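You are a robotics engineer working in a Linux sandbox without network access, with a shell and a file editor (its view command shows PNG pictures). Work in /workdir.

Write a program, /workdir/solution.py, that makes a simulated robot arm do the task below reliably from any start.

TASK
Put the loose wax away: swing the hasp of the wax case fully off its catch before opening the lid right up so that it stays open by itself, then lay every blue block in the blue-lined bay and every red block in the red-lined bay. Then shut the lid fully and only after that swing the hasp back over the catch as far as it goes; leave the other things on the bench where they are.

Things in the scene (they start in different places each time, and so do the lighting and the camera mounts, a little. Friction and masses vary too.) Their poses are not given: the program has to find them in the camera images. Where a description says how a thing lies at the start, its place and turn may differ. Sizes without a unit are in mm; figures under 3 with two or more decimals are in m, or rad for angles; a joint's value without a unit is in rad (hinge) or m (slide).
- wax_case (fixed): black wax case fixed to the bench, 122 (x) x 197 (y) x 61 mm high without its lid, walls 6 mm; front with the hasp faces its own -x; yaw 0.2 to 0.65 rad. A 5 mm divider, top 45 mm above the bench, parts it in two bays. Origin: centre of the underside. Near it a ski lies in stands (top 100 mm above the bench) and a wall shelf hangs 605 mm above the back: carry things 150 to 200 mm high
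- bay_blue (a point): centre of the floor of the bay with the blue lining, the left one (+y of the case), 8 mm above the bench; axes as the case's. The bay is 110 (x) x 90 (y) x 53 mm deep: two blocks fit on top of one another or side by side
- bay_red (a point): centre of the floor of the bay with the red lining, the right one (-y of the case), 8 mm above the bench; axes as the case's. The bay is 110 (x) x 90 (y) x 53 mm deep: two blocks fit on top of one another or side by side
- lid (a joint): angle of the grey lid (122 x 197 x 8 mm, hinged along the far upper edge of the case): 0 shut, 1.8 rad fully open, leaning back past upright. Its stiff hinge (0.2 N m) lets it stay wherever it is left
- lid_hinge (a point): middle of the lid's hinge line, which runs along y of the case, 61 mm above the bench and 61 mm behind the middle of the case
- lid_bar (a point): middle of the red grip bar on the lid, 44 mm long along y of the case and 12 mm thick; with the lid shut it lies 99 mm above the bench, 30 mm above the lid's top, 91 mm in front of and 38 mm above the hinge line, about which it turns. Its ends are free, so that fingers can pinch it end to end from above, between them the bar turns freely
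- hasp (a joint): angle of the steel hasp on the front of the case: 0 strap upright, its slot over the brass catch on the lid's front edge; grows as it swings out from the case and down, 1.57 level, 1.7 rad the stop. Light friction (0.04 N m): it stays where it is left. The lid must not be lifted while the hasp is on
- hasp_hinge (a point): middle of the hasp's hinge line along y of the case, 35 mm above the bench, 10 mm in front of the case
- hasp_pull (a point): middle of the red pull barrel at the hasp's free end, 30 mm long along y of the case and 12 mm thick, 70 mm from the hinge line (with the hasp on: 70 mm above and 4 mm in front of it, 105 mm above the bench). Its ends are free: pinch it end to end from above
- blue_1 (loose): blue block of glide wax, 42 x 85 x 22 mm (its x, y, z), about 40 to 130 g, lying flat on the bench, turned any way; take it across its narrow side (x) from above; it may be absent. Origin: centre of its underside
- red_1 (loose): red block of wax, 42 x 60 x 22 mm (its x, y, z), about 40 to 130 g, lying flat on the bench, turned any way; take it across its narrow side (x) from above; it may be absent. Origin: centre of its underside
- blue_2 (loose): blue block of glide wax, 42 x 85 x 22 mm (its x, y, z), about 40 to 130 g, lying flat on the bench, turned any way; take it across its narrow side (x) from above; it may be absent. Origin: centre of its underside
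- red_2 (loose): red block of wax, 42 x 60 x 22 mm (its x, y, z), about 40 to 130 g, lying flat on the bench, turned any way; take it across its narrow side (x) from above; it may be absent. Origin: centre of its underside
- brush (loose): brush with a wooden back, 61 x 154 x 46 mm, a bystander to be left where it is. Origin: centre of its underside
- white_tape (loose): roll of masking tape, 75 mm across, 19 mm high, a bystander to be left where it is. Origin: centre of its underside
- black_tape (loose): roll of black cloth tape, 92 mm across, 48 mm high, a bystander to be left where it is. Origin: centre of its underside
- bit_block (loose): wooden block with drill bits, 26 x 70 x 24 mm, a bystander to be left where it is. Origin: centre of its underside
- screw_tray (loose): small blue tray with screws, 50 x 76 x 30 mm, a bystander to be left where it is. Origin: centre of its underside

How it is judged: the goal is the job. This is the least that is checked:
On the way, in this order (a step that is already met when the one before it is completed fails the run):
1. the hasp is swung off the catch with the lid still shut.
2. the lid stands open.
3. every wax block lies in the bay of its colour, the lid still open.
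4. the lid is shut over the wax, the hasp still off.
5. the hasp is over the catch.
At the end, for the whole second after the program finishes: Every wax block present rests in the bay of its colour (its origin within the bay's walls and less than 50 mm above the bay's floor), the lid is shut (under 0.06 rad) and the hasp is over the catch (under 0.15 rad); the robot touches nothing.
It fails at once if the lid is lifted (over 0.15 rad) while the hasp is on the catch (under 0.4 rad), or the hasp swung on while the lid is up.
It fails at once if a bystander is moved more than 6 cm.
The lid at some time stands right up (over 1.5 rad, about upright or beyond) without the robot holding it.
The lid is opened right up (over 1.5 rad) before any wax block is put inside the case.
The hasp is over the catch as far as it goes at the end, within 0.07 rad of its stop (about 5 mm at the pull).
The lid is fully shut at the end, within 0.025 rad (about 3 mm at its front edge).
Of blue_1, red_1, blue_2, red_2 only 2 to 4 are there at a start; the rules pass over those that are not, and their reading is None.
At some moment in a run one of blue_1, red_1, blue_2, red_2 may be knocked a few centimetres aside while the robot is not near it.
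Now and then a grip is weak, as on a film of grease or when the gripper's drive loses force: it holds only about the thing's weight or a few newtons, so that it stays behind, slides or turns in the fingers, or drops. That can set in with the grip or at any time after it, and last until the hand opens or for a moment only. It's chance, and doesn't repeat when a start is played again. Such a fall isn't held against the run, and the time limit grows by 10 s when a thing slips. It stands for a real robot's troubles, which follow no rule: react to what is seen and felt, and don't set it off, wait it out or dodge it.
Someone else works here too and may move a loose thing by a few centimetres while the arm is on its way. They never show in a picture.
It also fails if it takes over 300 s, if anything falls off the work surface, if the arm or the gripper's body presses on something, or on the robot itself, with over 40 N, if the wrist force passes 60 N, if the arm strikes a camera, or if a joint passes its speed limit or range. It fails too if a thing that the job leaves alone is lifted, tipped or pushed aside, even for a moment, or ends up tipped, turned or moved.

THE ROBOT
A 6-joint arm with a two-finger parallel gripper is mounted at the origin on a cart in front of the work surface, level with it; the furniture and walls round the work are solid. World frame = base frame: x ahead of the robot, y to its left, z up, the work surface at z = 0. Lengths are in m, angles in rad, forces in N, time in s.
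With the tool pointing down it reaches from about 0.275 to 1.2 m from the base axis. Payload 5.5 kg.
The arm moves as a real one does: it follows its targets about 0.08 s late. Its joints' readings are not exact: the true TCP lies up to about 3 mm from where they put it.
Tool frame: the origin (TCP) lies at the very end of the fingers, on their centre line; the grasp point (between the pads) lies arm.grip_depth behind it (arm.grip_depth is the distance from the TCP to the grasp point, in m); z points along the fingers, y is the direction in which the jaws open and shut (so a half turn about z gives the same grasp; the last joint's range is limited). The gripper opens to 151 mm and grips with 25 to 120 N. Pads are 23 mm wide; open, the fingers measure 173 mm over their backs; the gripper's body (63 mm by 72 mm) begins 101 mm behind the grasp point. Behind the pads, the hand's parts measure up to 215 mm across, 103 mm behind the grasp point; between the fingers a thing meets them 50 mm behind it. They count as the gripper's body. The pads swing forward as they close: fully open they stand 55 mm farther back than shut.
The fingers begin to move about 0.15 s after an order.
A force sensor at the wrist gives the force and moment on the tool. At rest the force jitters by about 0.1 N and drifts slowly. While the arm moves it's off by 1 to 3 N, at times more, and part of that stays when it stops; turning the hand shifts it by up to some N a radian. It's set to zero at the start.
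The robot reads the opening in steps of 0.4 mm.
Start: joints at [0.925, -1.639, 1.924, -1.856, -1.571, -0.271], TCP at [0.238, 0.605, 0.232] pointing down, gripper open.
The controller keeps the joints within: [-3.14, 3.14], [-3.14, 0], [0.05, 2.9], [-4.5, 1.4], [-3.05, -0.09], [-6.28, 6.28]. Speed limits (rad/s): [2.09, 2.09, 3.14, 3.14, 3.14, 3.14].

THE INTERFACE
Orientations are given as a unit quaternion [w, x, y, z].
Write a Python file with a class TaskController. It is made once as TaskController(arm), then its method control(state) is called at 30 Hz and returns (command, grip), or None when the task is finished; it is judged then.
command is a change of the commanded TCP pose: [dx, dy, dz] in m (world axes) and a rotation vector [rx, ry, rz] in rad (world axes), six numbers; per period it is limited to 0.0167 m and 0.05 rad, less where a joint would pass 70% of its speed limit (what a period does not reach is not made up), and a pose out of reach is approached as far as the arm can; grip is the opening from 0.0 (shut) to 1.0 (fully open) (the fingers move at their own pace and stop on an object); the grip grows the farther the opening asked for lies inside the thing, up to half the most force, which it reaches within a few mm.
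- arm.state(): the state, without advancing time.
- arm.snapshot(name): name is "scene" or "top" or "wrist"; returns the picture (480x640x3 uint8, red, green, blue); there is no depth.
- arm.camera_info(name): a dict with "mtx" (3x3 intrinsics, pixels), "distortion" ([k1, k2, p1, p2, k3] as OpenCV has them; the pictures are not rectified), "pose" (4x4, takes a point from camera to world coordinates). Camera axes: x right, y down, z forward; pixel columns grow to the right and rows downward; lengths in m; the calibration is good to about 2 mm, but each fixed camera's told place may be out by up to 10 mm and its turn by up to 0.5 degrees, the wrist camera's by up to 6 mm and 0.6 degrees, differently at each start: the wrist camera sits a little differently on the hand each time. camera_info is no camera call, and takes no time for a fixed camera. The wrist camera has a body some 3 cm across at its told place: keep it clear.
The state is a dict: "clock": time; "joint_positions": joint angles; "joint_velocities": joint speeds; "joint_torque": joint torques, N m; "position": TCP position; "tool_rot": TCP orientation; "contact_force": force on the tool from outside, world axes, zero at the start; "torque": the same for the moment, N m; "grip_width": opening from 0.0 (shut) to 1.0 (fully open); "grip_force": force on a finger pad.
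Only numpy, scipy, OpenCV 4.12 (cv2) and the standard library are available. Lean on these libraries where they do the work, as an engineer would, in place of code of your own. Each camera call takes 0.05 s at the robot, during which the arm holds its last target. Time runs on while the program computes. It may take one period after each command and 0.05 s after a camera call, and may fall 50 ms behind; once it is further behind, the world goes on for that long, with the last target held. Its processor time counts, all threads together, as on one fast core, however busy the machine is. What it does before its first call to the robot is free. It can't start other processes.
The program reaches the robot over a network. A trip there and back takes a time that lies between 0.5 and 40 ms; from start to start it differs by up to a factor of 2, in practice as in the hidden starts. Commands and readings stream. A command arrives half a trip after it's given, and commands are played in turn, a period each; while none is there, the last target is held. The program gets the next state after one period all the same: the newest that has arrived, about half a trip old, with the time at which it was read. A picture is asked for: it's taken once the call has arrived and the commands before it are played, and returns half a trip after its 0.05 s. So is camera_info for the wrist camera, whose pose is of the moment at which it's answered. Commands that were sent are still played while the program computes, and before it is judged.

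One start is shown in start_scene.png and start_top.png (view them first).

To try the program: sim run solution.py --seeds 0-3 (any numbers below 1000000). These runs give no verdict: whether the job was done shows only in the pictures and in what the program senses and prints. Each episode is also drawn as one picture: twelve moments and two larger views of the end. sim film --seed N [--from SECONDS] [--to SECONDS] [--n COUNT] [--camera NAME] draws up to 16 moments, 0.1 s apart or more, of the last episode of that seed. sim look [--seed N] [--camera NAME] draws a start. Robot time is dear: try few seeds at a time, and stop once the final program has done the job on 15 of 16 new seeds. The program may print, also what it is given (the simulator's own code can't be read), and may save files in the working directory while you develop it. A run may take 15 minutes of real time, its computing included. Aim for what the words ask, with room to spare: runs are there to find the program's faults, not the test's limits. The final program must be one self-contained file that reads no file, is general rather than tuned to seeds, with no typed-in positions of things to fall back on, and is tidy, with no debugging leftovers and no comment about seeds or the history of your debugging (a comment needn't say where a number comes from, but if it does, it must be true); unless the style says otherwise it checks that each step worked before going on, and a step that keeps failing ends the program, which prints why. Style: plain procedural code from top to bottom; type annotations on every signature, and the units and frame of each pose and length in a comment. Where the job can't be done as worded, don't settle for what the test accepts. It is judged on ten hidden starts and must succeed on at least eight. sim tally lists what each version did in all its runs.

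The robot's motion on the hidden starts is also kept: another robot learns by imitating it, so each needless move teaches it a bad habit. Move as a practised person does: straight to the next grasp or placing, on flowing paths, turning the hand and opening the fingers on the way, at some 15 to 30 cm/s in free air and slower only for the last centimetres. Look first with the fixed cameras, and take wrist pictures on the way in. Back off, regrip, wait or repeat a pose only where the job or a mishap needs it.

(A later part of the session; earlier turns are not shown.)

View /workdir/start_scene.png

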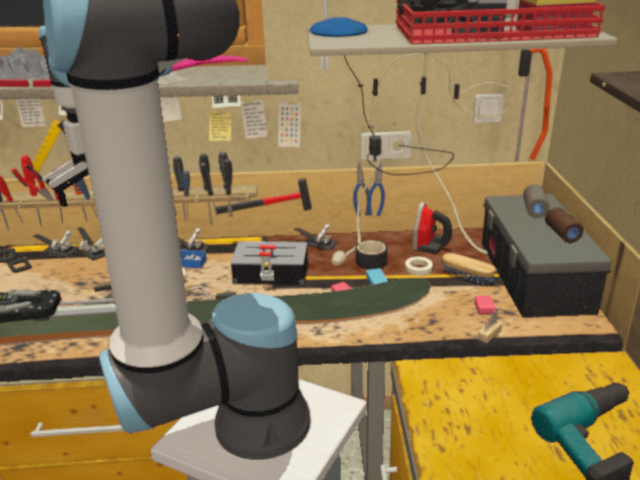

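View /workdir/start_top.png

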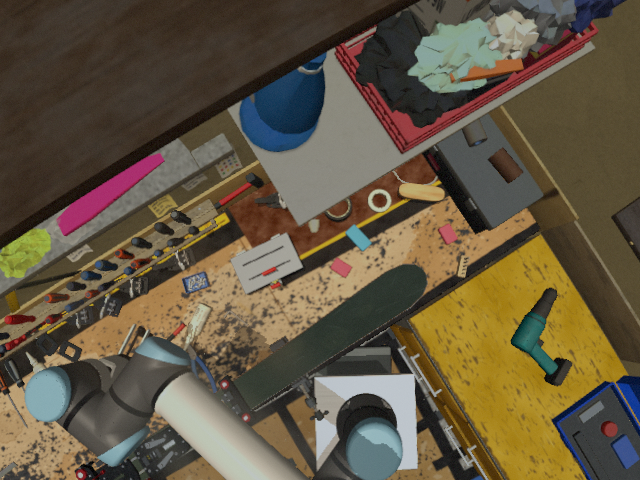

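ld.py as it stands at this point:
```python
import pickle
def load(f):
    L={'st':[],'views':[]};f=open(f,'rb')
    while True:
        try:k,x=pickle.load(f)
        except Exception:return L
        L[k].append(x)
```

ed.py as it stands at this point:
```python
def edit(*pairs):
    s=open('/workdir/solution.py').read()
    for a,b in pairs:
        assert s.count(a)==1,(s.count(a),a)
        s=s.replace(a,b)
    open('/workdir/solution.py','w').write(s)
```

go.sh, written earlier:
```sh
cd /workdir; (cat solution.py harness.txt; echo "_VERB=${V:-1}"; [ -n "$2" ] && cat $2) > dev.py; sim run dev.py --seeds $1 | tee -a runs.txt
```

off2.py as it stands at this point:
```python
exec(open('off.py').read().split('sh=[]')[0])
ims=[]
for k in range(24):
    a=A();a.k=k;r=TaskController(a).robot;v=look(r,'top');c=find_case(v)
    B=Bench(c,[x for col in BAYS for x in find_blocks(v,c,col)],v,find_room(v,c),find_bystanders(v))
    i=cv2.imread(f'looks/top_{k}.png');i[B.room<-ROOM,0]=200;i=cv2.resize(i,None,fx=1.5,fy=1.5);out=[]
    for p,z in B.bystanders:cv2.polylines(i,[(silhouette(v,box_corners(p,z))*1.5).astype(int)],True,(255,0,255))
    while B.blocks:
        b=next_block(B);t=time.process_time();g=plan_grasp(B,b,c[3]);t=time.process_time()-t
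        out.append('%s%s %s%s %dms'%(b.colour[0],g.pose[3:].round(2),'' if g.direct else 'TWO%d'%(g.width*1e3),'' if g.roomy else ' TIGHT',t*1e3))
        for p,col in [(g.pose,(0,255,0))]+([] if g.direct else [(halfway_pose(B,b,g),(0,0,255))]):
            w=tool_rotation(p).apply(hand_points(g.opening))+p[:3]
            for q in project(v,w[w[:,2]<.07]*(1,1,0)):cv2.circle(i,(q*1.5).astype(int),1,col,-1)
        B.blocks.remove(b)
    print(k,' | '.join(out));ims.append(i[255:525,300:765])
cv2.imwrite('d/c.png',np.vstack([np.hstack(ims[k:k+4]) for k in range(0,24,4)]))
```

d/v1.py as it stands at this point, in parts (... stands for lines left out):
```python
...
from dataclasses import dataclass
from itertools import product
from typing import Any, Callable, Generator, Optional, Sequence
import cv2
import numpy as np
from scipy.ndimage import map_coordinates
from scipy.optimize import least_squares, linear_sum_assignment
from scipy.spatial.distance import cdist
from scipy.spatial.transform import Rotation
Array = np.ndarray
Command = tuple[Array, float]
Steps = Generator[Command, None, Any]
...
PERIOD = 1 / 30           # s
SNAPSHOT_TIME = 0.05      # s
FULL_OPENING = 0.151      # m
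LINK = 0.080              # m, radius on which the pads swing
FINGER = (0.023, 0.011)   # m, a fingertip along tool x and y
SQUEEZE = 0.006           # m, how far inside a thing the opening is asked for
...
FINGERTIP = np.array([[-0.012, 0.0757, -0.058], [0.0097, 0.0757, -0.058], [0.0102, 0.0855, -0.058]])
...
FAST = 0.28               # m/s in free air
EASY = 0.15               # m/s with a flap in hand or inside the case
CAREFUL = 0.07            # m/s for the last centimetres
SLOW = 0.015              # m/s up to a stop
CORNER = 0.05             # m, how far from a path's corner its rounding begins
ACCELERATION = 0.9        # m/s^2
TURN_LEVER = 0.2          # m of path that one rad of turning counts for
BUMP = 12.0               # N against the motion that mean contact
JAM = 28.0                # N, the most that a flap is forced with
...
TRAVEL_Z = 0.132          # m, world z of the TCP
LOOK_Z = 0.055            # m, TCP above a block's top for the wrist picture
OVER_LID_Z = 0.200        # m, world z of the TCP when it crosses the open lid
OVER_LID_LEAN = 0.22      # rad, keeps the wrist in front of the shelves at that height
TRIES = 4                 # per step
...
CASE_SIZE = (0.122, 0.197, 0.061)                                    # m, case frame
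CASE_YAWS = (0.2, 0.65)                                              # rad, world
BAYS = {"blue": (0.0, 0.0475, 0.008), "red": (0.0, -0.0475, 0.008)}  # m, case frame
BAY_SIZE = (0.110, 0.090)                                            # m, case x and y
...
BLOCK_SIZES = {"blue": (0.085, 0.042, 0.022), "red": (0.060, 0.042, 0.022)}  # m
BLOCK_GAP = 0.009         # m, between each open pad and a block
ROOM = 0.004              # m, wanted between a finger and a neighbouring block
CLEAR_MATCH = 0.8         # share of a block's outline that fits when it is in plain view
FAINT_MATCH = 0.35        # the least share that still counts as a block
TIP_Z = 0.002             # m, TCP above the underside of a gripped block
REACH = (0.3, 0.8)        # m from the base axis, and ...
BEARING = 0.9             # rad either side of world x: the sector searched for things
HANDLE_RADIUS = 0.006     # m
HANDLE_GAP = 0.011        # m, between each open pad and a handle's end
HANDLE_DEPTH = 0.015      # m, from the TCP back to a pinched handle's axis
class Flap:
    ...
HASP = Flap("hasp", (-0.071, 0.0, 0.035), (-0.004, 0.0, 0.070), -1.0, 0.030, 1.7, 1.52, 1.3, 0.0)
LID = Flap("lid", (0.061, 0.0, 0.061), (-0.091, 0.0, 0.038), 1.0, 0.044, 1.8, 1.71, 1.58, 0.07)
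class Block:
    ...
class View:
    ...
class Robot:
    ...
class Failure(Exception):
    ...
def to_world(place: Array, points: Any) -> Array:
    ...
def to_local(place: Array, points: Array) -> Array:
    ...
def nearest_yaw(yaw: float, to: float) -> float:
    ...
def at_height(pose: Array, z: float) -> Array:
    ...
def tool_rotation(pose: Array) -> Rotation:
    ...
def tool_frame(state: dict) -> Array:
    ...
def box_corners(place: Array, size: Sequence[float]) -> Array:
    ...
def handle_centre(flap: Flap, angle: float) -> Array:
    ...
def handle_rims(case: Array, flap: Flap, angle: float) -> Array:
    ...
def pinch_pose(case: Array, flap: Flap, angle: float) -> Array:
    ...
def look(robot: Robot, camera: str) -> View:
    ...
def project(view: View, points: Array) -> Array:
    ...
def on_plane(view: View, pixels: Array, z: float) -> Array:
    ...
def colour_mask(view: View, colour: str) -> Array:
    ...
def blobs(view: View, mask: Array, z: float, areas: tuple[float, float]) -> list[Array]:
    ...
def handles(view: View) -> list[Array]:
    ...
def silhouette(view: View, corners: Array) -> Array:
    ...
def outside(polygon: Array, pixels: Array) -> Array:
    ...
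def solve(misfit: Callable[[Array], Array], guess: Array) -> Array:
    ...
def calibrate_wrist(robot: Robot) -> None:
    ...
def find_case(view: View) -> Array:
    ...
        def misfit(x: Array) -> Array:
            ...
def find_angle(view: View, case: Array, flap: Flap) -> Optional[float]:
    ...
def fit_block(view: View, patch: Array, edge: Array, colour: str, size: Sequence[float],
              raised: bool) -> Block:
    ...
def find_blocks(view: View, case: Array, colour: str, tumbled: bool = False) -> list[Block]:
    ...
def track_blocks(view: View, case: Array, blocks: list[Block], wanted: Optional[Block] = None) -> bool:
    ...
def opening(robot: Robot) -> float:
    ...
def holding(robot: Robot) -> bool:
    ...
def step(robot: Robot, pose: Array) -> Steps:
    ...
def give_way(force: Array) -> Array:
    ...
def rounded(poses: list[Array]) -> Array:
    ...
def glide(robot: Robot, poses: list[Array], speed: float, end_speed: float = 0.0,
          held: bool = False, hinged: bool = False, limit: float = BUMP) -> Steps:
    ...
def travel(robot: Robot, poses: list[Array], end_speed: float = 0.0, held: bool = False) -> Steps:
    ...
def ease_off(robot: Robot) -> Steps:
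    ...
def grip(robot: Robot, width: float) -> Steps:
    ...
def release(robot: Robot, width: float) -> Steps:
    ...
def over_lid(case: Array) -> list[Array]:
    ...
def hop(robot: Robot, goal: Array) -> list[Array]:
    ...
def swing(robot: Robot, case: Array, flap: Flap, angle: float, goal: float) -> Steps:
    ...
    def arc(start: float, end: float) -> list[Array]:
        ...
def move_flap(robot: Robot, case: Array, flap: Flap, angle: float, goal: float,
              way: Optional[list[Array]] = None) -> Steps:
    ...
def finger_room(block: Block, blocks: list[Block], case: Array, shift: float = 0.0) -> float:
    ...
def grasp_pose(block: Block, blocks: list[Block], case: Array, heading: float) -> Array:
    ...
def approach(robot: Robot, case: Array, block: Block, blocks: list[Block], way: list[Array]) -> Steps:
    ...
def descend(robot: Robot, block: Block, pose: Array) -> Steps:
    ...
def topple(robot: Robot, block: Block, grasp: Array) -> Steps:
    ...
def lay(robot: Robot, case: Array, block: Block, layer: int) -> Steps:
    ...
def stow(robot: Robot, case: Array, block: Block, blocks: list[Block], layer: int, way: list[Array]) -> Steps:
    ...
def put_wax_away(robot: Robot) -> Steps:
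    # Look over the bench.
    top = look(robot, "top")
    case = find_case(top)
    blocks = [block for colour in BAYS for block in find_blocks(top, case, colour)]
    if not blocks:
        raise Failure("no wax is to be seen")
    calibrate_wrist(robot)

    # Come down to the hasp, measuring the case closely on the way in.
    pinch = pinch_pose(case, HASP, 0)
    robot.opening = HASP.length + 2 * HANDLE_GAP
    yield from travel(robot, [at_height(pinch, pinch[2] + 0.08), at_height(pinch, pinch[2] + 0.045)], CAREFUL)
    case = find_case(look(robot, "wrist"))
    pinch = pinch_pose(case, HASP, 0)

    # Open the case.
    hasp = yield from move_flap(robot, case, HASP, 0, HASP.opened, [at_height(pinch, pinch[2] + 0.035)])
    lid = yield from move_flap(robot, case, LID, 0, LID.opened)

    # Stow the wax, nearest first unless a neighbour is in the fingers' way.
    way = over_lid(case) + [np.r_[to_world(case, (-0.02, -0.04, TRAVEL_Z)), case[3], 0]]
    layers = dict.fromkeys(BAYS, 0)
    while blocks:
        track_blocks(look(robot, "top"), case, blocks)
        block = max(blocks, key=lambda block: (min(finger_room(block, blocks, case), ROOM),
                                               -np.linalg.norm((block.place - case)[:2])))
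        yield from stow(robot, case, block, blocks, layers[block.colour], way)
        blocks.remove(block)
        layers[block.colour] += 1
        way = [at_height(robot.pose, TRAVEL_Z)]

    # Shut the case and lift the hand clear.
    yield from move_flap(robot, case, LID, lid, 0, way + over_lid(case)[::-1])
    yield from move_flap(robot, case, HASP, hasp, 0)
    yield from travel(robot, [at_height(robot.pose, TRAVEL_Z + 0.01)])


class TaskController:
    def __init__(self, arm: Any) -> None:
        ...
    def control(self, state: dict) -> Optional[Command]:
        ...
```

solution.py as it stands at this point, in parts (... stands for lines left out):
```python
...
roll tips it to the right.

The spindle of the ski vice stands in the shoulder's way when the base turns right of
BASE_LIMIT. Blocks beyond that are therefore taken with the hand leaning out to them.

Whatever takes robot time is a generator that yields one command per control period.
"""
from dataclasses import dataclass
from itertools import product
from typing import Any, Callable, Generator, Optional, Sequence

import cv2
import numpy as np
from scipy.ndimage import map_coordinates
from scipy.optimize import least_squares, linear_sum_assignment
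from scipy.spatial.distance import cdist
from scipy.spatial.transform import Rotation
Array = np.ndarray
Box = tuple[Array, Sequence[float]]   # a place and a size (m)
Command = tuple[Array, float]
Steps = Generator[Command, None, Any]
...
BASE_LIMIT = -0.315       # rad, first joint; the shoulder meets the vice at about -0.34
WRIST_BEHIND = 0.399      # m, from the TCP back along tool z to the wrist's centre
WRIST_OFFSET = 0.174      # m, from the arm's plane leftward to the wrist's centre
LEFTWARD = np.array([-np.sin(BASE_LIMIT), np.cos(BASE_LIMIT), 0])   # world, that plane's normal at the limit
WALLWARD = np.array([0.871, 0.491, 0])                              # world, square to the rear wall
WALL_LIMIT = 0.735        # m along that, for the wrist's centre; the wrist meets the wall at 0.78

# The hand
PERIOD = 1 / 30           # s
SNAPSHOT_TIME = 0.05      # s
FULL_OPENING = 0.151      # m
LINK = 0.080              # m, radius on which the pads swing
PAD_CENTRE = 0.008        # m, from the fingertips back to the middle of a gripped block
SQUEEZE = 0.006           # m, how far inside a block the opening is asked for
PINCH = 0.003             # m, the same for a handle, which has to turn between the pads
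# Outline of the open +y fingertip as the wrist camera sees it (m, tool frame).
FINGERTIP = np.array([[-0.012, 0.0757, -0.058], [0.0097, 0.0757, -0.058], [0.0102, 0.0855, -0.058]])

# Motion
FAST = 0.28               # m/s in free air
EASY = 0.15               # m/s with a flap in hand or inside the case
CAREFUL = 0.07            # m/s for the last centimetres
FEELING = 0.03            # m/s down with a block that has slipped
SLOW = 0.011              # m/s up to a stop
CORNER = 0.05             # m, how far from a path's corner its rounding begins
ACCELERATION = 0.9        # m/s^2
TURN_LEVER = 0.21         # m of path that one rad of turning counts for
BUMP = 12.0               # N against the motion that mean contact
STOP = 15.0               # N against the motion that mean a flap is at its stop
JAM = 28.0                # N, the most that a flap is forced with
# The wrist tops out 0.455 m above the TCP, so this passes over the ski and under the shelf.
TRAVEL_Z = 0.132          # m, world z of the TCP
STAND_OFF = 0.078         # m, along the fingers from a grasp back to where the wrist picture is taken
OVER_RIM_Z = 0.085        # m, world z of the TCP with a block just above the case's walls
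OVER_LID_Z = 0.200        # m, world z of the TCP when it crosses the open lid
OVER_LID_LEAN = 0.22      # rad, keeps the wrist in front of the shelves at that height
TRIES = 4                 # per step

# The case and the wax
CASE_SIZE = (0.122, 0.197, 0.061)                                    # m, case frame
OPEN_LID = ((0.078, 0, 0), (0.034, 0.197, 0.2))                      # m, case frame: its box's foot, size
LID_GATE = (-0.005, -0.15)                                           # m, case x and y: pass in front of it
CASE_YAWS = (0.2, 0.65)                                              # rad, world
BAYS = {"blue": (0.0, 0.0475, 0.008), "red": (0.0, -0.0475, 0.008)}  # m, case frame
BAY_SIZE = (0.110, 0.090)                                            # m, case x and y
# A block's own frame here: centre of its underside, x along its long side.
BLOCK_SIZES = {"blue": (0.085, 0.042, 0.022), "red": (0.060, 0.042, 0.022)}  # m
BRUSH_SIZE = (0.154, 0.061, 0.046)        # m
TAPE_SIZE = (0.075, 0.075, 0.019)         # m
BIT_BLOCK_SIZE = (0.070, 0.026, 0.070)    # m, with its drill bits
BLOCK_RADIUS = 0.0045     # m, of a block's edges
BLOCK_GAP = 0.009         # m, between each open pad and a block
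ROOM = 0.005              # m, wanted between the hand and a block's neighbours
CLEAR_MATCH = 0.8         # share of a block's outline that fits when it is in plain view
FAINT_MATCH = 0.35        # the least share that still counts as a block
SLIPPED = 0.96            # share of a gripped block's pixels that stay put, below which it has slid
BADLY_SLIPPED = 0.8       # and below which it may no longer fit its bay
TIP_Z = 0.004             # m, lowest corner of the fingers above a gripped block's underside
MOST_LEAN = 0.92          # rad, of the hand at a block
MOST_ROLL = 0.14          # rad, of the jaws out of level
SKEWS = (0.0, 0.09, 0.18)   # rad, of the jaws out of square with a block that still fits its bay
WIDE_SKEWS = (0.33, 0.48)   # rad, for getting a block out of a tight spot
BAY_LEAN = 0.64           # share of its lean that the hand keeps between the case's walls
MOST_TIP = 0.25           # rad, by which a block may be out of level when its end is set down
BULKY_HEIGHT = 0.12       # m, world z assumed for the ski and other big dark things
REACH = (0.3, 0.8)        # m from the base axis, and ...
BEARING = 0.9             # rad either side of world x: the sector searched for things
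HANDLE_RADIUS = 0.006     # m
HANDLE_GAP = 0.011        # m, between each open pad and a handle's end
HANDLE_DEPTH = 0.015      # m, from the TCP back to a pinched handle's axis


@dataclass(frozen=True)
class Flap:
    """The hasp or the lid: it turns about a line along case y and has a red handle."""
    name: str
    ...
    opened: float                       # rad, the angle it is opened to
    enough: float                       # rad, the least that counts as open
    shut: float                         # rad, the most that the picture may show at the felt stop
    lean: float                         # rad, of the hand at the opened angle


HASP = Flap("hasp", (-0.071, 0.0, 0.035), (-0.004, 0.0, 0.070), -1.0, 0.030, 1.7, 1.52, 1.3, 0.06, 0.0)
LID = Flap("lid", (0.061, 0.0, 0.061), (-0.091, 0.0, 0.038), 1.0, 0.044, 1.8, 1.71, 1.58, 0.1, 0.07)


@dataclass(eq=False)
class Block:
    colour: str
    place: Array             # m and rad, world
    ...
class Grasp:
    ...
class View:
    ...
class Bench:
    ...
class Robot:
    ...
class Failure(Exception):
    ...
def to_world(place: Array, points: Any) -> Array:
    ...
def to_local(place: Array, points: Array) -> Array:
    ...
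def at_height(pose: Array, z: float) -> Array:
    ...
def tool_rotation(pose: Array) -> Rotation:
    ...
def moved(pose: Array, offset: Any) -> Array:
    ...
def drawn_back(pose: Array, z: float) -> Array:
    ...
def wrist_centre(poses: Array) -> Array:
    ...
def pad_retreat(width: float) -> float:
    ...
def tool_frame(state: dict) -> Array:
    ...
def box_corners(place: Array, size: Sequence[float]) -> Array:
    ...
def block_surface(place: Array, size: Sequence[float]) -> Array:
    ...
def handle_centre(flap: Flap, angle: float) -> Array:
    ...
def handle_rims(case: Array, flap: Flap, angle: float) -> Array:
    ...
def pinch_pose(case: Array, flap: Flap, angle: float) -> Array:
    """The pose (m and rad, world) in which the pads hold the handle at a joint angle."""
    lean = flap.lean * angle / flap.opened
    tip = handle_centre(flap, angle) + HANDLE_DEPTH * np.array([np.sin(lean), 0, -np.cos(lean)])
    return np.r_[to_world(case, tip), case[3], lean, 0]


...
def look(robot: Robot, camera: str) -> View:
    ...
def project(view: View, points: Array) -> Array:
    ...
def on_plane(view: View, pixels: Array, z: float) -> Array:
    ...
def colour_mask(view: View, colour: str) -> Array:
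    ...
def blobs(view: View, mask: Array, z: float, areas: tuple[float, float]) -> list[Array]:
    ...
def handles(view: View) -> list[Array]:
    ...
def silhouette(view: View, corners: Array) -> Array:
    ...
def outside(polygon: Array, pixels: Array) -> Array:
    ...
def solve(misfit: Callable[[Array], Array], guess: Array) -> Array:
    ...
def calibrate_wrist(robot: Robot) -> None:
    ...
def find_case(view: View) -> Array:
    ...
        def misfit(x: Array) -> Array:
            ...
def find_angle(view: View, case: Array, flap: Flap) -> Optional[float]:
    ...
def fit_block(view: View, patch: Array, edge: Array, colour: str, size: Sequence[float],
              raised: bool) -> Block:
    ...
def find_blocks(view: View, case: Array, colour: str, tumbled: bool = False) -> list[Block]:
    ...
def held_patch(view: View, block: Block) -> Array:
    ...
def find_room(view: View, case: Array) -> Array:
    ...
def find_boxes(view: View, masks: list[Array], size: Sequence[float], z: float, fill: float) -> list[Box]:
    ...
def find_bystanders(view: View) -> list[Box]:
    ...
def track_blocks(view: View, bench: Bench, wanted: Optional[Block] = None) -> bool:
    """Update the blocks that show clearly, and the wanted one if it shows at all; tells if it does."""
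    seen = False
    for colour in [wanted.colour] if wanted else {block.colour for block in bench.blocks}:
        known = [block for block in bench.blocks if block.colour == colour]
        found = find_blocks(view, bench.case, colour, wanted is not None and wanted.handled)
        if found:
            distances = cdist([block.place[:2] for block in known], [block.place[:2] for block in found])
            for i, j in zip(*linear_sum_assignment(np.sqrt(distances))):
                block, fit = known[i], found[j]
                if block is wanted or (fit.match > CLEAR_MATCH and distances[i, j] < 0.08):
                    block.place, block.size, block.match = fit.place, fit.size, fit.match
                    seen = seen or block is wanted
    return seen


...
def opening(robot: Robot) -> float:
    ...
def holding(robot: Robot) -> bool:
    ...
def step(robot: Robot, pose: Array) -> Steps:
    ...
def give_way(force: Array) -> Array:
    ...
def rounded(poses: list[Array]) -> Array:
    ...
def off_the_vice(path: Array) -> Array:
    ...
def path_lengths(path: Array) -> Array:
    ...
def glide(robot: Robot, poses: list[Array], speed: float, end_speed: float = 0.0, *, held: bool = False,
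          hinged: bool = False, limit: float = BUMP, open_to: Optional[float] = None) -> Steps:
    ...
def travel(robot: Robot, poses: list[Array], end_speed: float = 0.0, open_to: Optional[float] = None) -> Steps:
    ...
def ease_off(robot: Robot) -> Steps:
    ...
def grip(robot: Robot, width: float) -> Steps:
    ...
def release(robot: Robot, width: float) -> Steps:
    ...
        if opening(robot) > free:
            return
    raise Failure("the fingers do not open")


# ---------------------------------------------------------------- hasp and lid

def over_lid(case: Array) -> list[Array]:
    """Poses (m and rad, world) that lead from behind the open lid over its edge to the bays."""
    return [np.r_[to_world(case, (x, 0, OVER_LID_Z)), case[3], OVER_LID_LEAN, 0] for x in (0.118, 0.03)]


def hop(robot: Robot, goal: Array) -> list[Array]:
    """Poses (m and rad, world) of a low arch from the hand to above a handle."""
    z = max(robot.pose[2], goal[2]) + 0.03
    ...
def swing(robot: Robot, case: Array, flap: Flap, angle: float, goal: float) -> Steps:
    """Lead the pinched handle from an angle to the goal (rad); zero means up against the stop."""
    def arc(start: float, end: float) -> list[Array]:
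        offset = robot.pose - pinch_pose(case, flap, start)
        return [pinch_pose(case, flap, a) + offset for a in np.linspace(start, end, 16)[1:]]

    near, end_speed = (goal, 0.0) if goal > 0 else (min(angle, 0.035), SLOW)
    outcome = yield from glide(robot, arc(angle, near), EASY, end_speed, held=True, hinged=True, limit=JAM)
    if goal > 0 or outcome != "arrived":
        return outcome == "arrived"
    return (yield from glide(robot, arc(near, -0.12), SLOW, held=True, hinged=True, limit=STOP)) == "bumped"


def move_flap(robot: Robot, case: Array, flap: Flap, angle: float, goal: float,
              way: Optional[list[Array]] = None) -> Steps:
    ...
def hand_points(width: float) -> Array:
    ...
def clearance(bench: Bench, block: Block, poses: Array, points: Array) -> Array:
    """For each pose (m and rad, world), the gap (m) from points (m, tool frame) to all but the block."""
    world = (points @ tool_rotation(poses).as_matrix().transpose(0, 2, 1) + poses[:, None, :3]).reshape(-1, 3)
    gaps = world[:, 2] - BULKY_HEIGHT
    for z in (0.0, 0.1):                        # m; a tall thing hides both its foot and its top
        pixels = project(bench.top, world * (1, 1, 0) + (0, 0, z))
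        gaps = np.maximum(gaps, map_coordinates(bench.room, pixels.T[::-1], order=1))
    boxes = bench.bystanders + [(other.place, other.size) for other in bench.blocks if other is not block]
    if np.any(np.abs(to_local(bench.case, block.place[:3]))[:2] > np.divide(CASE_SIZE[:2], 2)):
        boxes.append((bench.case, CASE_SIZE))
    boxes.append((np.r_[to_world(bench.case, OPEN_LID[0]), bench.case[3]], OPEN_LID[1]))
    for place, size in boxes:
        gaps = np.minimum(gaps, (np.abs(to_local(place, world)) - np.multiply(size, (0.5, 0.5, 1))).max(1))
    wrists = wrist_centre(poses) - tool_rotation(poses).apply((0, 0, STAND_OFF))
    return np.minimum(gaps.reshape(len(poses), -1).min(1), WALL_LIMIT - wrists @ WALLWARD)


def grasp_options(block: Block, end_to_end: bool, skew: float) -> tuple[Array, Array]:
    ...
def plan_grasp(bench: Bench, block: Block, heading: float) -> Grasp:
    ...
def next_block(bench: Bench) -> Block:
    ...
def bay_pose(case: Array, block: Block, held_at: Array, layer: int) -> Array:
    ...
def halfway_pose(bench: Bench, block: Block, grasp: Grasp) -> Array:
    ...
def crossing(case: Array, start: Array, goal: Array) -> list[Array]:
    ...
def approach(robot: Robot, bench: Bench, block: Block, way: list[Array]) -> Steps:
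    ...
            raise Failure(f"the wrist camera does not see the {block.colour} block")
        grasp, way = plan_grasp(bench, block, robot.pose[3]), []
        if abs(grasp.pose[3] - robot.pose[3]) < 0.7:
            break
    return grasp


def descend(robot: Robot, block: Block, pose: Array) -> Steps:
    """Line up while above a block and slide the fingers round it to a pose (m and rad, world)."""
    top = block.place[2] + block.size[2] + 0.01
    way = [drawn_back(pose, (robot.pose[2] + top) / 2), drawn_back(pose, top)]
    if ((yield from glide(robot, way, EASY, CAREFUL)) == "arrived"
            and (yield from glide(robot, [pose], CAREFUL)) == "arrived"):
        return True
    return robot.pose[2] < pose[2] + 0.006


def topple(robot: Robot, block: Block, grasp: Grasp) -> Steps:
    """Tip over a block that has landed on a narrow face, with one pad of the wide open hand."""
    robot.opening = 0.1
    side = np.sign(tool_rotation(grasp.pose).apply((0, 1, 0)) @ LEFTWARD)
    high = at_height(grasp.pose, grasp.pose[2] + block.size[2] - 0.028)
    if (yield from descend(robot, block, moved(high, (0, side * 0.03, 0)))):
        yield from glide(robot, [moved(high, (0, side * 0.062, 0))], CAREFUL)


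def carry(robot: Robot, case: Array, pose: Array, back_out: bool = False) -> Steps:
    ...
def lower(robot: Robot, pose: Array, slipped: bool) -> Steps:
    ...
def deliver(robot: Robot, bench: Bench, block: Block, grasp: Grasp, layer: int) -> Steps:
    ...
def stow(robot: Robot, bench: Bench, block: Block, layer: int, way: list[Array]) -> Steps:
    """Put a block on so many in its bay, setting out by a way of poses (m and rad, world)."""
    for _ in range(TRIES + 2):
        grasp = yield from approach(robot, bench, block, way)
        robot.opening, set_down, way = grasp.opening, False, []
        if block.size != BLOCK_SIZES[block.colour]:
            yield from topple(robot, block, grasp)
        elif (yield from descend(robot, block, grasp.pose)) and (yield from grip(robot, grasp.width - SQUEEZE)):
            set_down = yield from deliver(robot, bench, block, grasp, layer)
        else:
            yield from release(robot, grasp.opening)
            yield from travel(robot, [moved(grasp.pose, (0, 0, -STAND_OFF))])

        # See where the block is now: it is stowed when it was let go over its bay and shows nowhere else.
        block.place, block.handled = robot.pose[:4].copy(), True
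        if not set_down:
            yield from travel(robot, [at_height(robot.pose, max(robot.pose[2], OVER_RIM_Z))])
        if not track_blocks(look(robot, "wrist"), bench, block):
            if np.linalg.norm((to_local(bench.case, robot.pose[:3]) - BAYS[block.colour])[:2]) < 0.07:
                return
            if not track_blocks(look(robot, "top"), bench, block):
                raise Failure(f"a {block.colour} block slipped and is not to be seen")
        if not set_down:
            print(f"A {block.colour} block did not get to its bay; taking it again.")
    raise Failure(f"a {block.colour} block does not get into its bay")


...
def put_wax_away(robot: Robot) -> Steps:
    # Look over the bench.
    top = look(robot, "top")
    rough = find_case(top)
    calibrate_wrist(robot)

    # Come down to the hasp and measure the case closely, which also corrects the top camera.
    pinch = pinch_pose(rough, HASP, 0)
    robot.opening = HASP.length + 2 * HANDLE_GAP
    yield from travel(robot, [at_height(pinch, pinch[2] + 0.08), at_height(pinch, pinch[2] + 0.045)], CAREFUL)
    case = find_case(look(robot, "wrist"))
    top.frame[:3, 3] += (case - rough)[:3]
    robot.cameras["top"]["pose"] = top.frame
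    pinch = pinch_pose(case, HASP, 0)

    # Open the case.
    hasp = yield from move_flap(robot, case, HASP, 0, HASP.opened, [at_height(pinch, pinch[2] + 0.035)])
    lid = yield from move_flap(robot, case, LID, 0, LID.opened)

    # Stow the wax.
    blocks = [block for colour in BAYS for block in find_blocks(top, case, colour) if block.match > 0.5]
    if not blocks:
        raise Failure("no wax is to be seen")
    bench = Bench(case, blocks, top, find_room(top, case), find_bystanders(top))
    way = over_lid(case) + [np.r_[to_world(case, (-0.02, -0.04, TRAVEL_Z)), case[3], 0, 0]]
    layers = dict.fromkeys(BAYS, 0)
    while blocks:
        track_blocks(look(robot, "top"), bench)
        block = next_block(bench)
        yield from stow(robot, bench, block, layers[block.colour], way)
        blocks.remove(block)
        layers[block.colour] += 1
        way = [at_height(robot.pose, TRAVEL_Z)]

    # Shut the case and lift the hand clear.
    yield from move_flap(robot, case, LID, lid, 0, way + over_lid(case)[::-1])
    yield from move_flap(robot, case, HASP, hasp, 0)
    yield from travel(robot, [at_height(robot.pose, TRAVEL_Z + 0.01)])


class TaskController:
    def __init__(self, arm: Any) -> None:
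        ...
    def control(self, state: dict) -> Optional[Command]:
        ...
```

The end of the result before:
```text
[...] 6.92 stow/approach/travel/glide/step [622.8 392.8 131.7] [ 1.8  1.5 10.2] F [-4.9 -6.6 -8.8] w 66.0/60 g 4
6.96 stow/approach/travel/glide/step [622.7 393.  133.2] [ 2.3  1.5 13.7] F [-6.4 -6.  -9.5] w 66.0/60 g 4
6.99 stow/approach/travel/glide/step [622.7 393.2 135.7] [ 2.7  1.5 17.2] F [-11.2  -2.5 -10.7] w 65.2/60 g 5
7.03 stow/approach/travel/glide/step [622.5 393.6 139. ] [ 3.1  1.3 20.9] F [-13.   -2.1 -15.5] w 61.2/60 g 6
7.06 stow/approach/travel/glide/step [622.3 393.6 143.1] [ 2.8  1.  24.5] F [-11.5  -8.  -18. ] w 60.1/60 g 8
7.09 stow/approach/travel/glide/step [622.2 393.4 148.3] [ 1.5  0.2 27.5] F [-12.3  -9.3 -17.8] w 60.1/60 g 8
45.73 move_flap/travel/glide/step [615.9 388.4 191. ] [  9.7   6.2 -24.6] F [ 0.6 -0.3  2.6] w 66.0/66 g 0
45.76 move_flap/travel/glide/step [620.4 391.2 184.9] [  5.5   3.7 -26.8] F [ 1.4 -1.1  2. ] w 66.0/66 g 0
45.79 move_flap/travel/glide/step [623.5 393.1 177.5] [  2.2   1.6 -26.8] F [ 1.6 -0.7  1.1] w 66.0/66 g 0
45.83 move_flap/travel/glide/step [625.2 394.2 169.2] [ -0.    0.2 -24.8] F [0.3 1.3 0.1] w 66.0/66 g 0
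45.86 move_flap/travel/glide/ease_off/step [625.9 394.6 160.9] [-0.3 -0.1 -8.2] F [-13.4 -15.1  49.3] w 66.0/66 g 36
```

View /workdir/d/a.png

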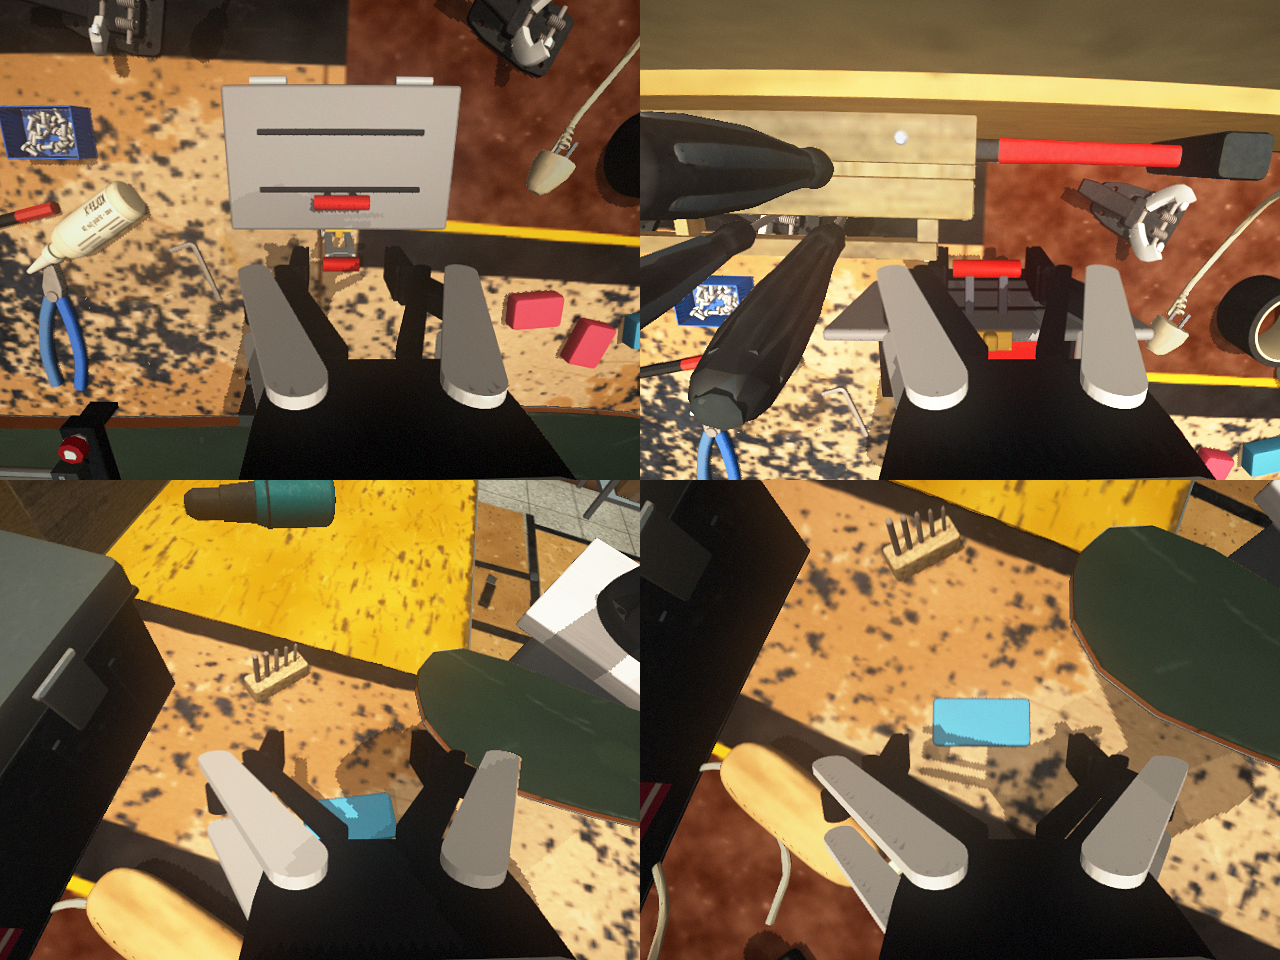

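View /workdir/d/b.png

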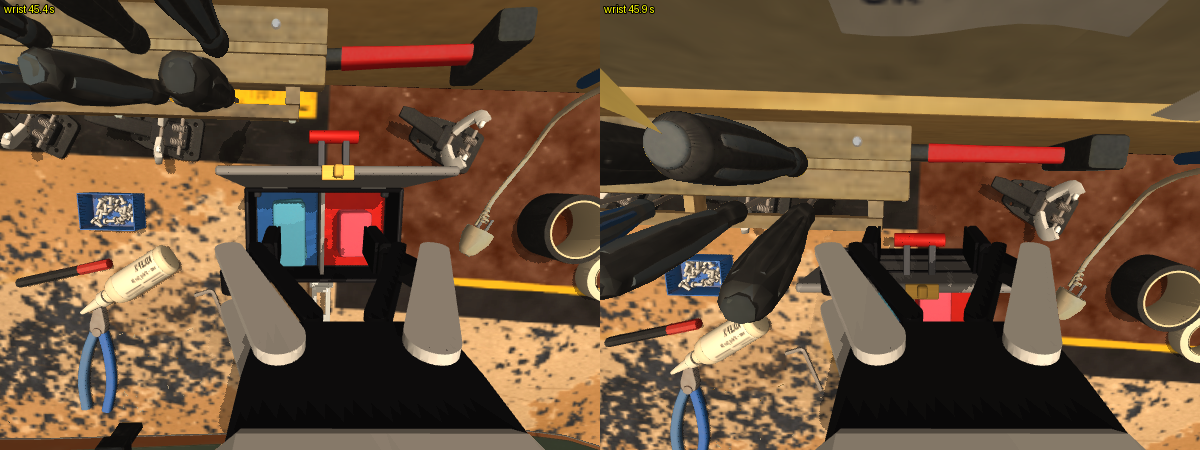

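```bash
cd /workdir; cat > reg.py <<'E'
exec(open('off.py').read().split('sh=[]')[0])
a=A();a.k=0;v0=look(TaskController(a).robot,'top');v0.frame=v0.frame.copy();v0.frame[:3,3]+=(-.0095,-.0013,0)
m=np.zeros((480,640),np.uint8);cv2.fillPoly(m,[np.array([[215,340],[235,310],[300,300],[440,225],[475,245],[400,268],[240,372]])],255)
sift=cv2.SIFT_create();k0,d0=sift.detectAndCompute(cv2.imread('looks/top_0.png',0),m);X=on_plane(v0,np.array([k.pt for k in k0]),0);F={};C=[]
T=np.linalg.inv(v0.frame)
for k in range(120):
    k1,d1=sift.detectAndCompute(cv2.imread(f'looks/top_{k}.png',0),cv2.dilate(m,np.ones((70,70))))
    g=[x for x,y in cv2.BFMatcher().knnMatch(d0,d1,2) if x.distance<.75*y.distance]
    ok,r,t,inl=cv2.solvePnPRansac(X[[x.queryIdx for x in g]],np.array([k1[x.trainIdx].pt for x in g]),v0.mtx,v0.distortion,cv2.Rodrigues(T[:3,:3])[0],T[:3,3:].copy(),True,reprojectionError=1.5)
    M=np.eye(4);M[:3,:3]=cv2.Rodrigues(r)[0];M[:3,3:]=t;F[k]=np.linalg.inv(M)
    a.k=k;v=look(TaskController(a).robot,'top');v.frame=F[k];c=find_case(v);p=to_world(c,(.105,0,0));U=np.array([[.871,.491,0],[-.491,.871,0]])
    C.append(np.r_[k,U@c[:3],c[3],U@p])
C=np.array(C);print(C.min(0),C.max(0));print(C[np.argsort(-C[:,4])[:24]].round(3));pickle.dump(F,open('d/frames.pkl','wb'))
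from ld import load
V=[View(*x[2:]) for f in ('d/log_20497665150.pkl','d/log_20324937111.pkl') for x in load(f)['views'] if x[1]=='wrist' and 6<x[0]<7]
cv2.imwrite('d/a.png',np.hstack([cv2.convertScaleAbs(cv2.cvtColor(v.hsv,cv2.COLOR_HSV2BGR),alpha=1.5) for v in V]))
for z in (.26,.27,.28,.29,.3):
    p=on_plane(V[0],np.array([[76,405]]),z);print(z,U@p[0],project(V[1],p))
E
python3 reg.py
```

View /workdir/d/a.png

```text
[ 0.      0.5098 -0.0249  0.1335  0.6141 -0.0329] [119.       0.6229   0.0932   0.6433   0.7279   0.0984]
[[  9.      0.623   0.035   0.54    0.728   0.037]
 [ 61.      0.622   0.018   0.521   0.727   0.019]
 [106.      0.621   0.032   0.425   0.726   0.023]
 [ 93.      0.621  -0.013   0.404   0.726  -0.024]
 [ 64.      0.619   0.039   0.311   0.722   0.018]
 [ 62.      0.618   0.031   0.35    0.722   0.014]
 [ 31.      0.617   0.01    0.402   0.721  -0.001]
 [ 76.      0.613   0.004   0.477   0.718   0.   ]
 [117.      0.615   0.033   0.291   0.718   0.01 ]
 [ 98.      0.614   0.029   0.314   0.717   0.009]
 [ 53.      0.611   0.042   0.612   0.715   0.053]
 [105.      0.61    0.028   0.441   0.715   0.021]
 [ 59.      0.611   0.029   0.352   0.714   0.012]
 [ 11.      0.612   0.02    0.221   0.712  -0.01 ]
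 [  5.      0.61    0.013   0.282   0.712  -0.011]
 [ 90.      0.607   0.012   0.42    0.712   0.002]
 [ 41.      0.606  -0.008   0.557   0.711  -0.004]
 [104.      0.609   0.064   0.239   0.71    0.035]
 [ 69.      0.605   0.059   0.506   0.71    0.058]
 [ 77.      0.605  -0.001   0.348   0.709  -0.019]
 [  6.      0.604   0.057   0.364   0.708   0.041]
 [112.      0.608   0.06    0.174   0.707   0.025]
 [ 89.      0.606   0.016   0.217   0.707  -0.014]
 [ 24.      0.602   0.004   0.398   0.707  -0.008]]
0.26 [0.7115 0.1422] [[ 83.5489 402.0056]]
0.27 [0.7201 0.1336] [[ 78.715  397.7117]]
0.28 [0.7287 0.1251] [[ 72.6322 392.2928]]
0.29 [0.7373 0.1166] [[ 64.7464 385.241 ]]
0.3 [0.7459 0.108 ] [[ 54.1201 375.6904]]
```

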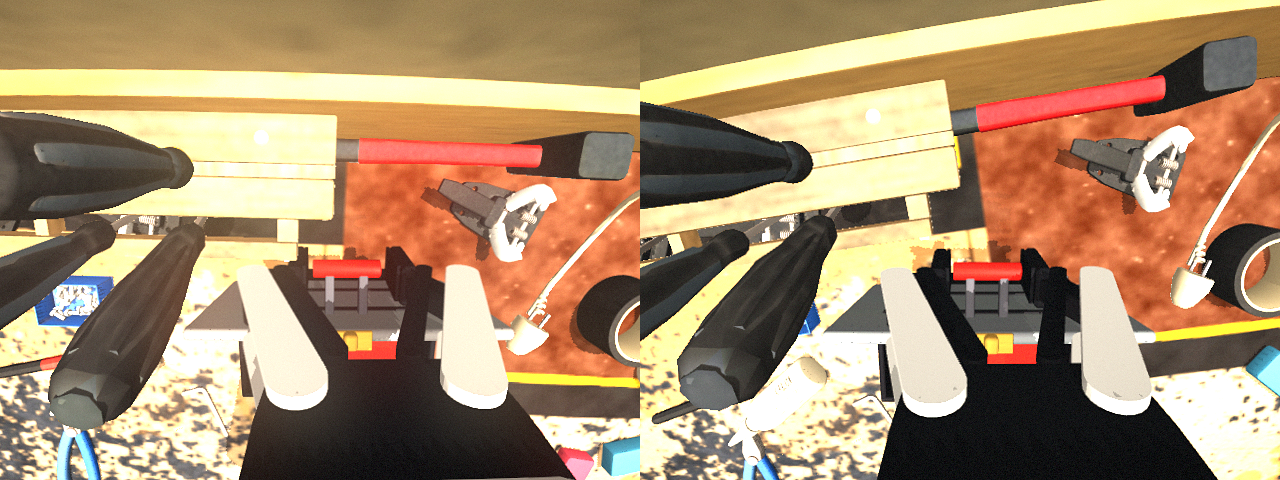

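```bash
cd /workdir; python3 - <<'E'
from ed import edit
edit(("import dataclass","import dataclass, replace"),
("\n# The hand\n","RACK_LIMIT = 0.703        # m along that, for the TCP behind the lid; a finger meets the tool rack at 0.735\n\n# The hand\n"),
("HANDLE_GAP = 0.011 ","HANDLE_GAP = 0.008 "),
("HANDLE_DEPTH = 0.015      # m, from the TCP back to a pinched handle's axis","HANDLE_IN_HAND = np.array([0.003, 0, -0.015])   # m, tool frame: middle of a pinched handle"),
("""    lean = flap.lean * angle / flap.opened
    tip = handle_centre(flap, angle) + HANDLE_DEPTH * np.array([np.sin(lean), 0, -np.cos(lean)])
    return np.r_[to_world(case, tip), case[3], lean, 0]
""","""    centre = to_world(case, handle_centre(flap, angle))
    return moved(np.r_[centre, case[3], flap.lean * angle / flap.opened, 0], -HANDLE_IN_HAND)
"""),
("1.71, 1.58,","1.70, 1.54,"),
("JAM = 28.0","JAM = 32.0"),
("arc(angle, near), EASY,","arc(angle, near), SWING_RATE * np.linalg.norm(flap.lever),\n                              "),
("# m/s with a flap in hand or inside the case","# m/s down to a block or into the case"),
("CORNER =","SWING_RATE = 1.45         # rad/s, of the hasp and the lid\nCORNER ="),
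('''def over_lid(case: Array) -> list[Array]:
    """Poses (m and rad, world) that lead from behind the open lid over its edge to the bays."""
''','''def widest_lid(case: Array) -> float:
    """How far (rad) to open the lid: always past upright, and on as far as the tool rack leaves room."""
    angles = np.linspace(1.61, LID.opened, 10)
    return max((a for a in angles if pinch_pose(case, LID, a)[:3] @ WALLWARD < RACK_LIMIT), default=angles[0])


def over_lid(case: Array, lid: float) -> list[Array]:
    """Poses (m and rad, world) from behind the lid, open at an angle (rad), over its edge to the bays."""
    behind = handle_centre(LID, lid)[0]                                # m, case x
'''),("(0.118, 0.03)","(behind, 0.02)"),
("way = over_lid(case)","way = over_lid(case, lid)"),("way + over_lid(case)","way + over_lid(case, lid)"),
("LID, 0, LID.opened)","LID, 0, widest_lid(case))"),
("import dataclass, replace","import dataclass"),
("""    rough = find_case(top)
    calibrate_wrist(robot)
""","""    case = find_case(top)
    blocks = [block for colour in BAYS for block in find_blocks(top, case, colour) if block.match > 0.5]
    if not blocks:
        raise Failure("no wax is to be seen")
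    bench = Bench(case, blocks, top, find_room(top, case), find_bystanders(top))
    calibrate_wrist(robot)
"""),("pinch_pose(rough,","pinch_pose(case,"),
("""    case = find_case(look(robot, "wrist"))
    top.frame[:3, 3] += (case - rough)[:3]
""","""    case = find_case(look(robot, "wrist"))
    error, bench.case = (case - bench.case)[:3], case                  # m, world
    for place in [block.place for block in blocks] + [box[0] for box in bench.bystanders]:
        place[:3] += error
    top.frame[:3, 3] += error
"""),
("""    # Stow the wax.
    blocks = [block for colour in BAYS for block in find_blocks(top, case, colour) if block.match > 0.5]
    if not blocks:
        raise Failure("no wax is to be seen")
    bench = Bench(case, blocks, top, find_room(top, case), find_bystanders(top))
""","    # Stow the wax.\n"),
("""                if block is wanted or (fit.match > CLEAR_MATCH and distances[i, j] < 0.08):""",
"""                clear, near = fit.match > CLEAR_MATCH, distances[i, j] < 0.1
                if (clear or near) if block is wanted else (clear and near):"""),
("Update the blocks that show clearly, and the wanted one if it shows at all; tells if it does.","Update the blocks that show clearly near where they were; tells whether the wanted one shows."),
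("""        boxes.append((bench.case, CASE_SIZE))
    boxes.append((np.r_[to_world(bench.case, OPEN_LID[0]), bench.case[3]], OPEN_LID[1]))
""","""        parts = [OPEN_LID, ((0, 0, 0), CASE_SIZE)]
    else:
        parts = [OPEN_LID] + CASE_WALLS
    boxes += [(np.r_[to_world(bench.case, foot), bench.case[3]], size) for foot, size in parts]
"""),
("OPEN_LID = ((0.078, 0, 0), (0.034, 0.197, 0.2))                      # m, case frame: its box's foot, size\n",""),
("# A block's own frame","""# Parts of the case as boxes: centre of the underside and size (m, case frame).
OPEN_LID = ((0.078, 0, 0), (0.034, 0.197, 0.2))
CASE_WALLS = [((-0.058, 0, 0), (0.006, 0.197, 0.061)), ((0.058, 0, 0), (0.006, 0.197, 0.061)),
              ((0, -0.0955, 0), (0.122, 0.006, 0.061)), ((0, 0.0955, 0), (0.122, 0.006, 0.061)),
              ((0, 0, 0), (0.122, 0.005, 0.045))]
# A block's own frame"""),
("""        block.place, block.handled = robot.pose[:4].copy(), True""","""        block.place, block.handled = at_height(robot.pose, 0)[:4], True"""),
("""            if not track_blocks(look(robot, "top"), bench, block):
                raise Failure(f"a {block.colour} block slipped and is not to be seen")
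""","""            track_blocks(look(robot, "top"), bench)
"""),
('''def descend(robot: Robot, block: Block, pose: Array) -> Steps:''','''def descend(robot: Robot, block: Block, pose: Array, roomy: bool) -> Steps:'''),
("""    if ((yield from glide(robot, way, EASY, CAREFUL)) == "arrived"
            and (yield from glide(robot, [pose], CAREFUL)) == "arrived"):""","""    first, last = (EASY, CAREFUL) if roomy else (FEELING, FEELING)
    if ((yield from glide(robot, way, first, last)) == "arrived"
            and (yield from glide(robot, [pose], last)) == "arrived"):"""),
("side * 0.03, 0))))","side * 0.03, 0)), grasp.roomy))"),("block, grasp.pose)) and (","block, grasp.pose, grasp.roomy)) and (\n                "),
("# m/s down with a block that has slipped","# m/s where a contact may come at any moment"),
)
E
cat > drop.txt <<'E'
import random as _r
_S={'n':0,'in':False,'t':0}
_PLAN={1:22,3:34,5:46,7:28}
def _meddle(s,st,r,n):
    c='carry' in n
    if c and not _S['in']: _S['n']+=1; _S['t']=0
    _S['in']=c; _S['t']+=1
    k=_PLAN.get(_S['n'])
    if c and k and k<=_S['t']<k+5:
        if _S['t']==k: print('%.2f FORCED DROP'%st['clock'])
        return r[0],r[1]+.012/.151
    w='swing' in n
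    if w and not _S.get('w'): _S['wn']=_S.get('wn',0)+1; _S['wt']=0
    _S['w']=w; _S['wt']=_S.get('wt',0)+1
    if w and _S['wn']%2 and 10<=_S['wt']<17:
        if _S['wt']==10: print('%.2f FORCED HANDLE SLIP'%st['clock'])
        return r[0],r[1]+.0035/.151
    return r
E
V=0 bash go.sh 9;  V=0 bash go.sh 12,14 drop.txt
```

```text
seed 9: ran (53.63 s, 0.33 s of it while the program computed)
  peaks (forces smoothed over 0.04 s; joint_speed as a share of its limit): {'wrist_N': 29.64, 'joint_speed': 0.62}; upsets: ['blue_1 was moved 22 mm at 15.3 s', 'red_2 knocked at 45.3 s']
  printed:
    /workdir/d/log_20803997661.pkl
    0.01 find_case [0.5408 0.3408 0.     0.5433]
    1.89 find_case [0.5285 0.3357 0.     0.5463]
    3.99 find_angle ('hasp', 1.49)
    6.82 find_angle ('lid', 1.57)
    A blue block did not get to its bay; taking it again.
    28.38 plan_grasp [ 0.498 -0.23   0.009 -2.383  0.866 -0.14 ] w85 False False
    28.38 plan_grasp [ 0.498 -0.23   0.009 -2.383  0.866 -0.14 ] w85 False False
    31.86 plan_grasp [ 0.505 -0.22   0.008 -2.293  0.754 -0.14 ] w85 False False
    35.22 halfway_pose [ 0.468  0.088  0.008 -1.024  0.754 -0.14 ]
    48.16 find_angle ('lid', np.float64(0.0))
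    51.82 find_angle ('hasp', 0.03)
seed 9 drawn, picture: /workdir/pics/film_20_9.png
1 run
seed 12: ran (57.7 s, 0.23 s of it while the program computed)
  peaks (forces smoothed over 0.04 s; joint_speed as a share of its limit): {'wrist_N': 43.43, 'joint_speed': 0.58}; upsets: ['red_1 knocked at 17.4 s']
  printed:
    /workdir/d/log_20908232089.pkl
    0.01 find_case [0.5181 0.325  0.     0.2639]
    1.81 find_case [0.5145 0.3184 0.     0.2756]
    2.87 FORCED HANDLE SLIP
    3.90 find_angle ('hasp', 1.49)
    6.72 find_angle ('lid', 1.58)
    11.05 FORCED DROP
    A red block did not get to its bay; taking it again.
    20.68 FORCED DROP
    A blue block did not get to its bay; taking it again.
    31.98 FORCED DROP
    A red block did not get to its bay; taking it again.
    42.92 FORCED DROP
    47.85 FORCED HANDLE SLIP
    48.62 find_angle ('lid', 0.73)
    The lid stayed at 0.73 rad.
    51.31 find_angle ('lid', np.float64(0.0))
    53.01 FORCED HANDLE SLIP
    53.71 find_angle ('hasp', 0.99)
    The hasp stayed at 0.99 rad.
    55.90 find_angle ('hasp', 0.01)
seed 14: stopped at 36.32 s: the force at the wrist passed 60 N (36.32 s, 0.23 s of it while the program computed)
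  peaks (forces smoothed over 0.04 s; joint_speed as a share of its limit): {'wrist_N': 61.52, 'joint_speed': 0.55}
  printed:
    /workdir/d/log_20908242200.pkl
    0.01 find_case [0.5031 0.32   0.     0.59  ]
    1.88 find_case [0.5036 0.31   0.     0.5845]
    2.93 FORCED HANDLE SLIP
    3.67 find_angle ('hasp', 0.59)
    The hasp stayed at 0.59 rad.
    5.60 find_angle ('hasp', 1.45)
    7.30 FORCED HANDLE SLIP
    8.07 find_angle ('lid', 0.44)
    The lid stayed at 0.44 rad.
    10.36 find_angle ('lid', 1.71)
    14.46 FORCED DROP
    25.67 FORCED DROP
    A blue block did not get to its bay; taking it again.
    35.72 FORCED DROP
seed 12 drawn, picture: /workdir/pics/film_22_12.png
seed 14 drawn, picture: /workdir/pics/film_22_14.png
2 run
```

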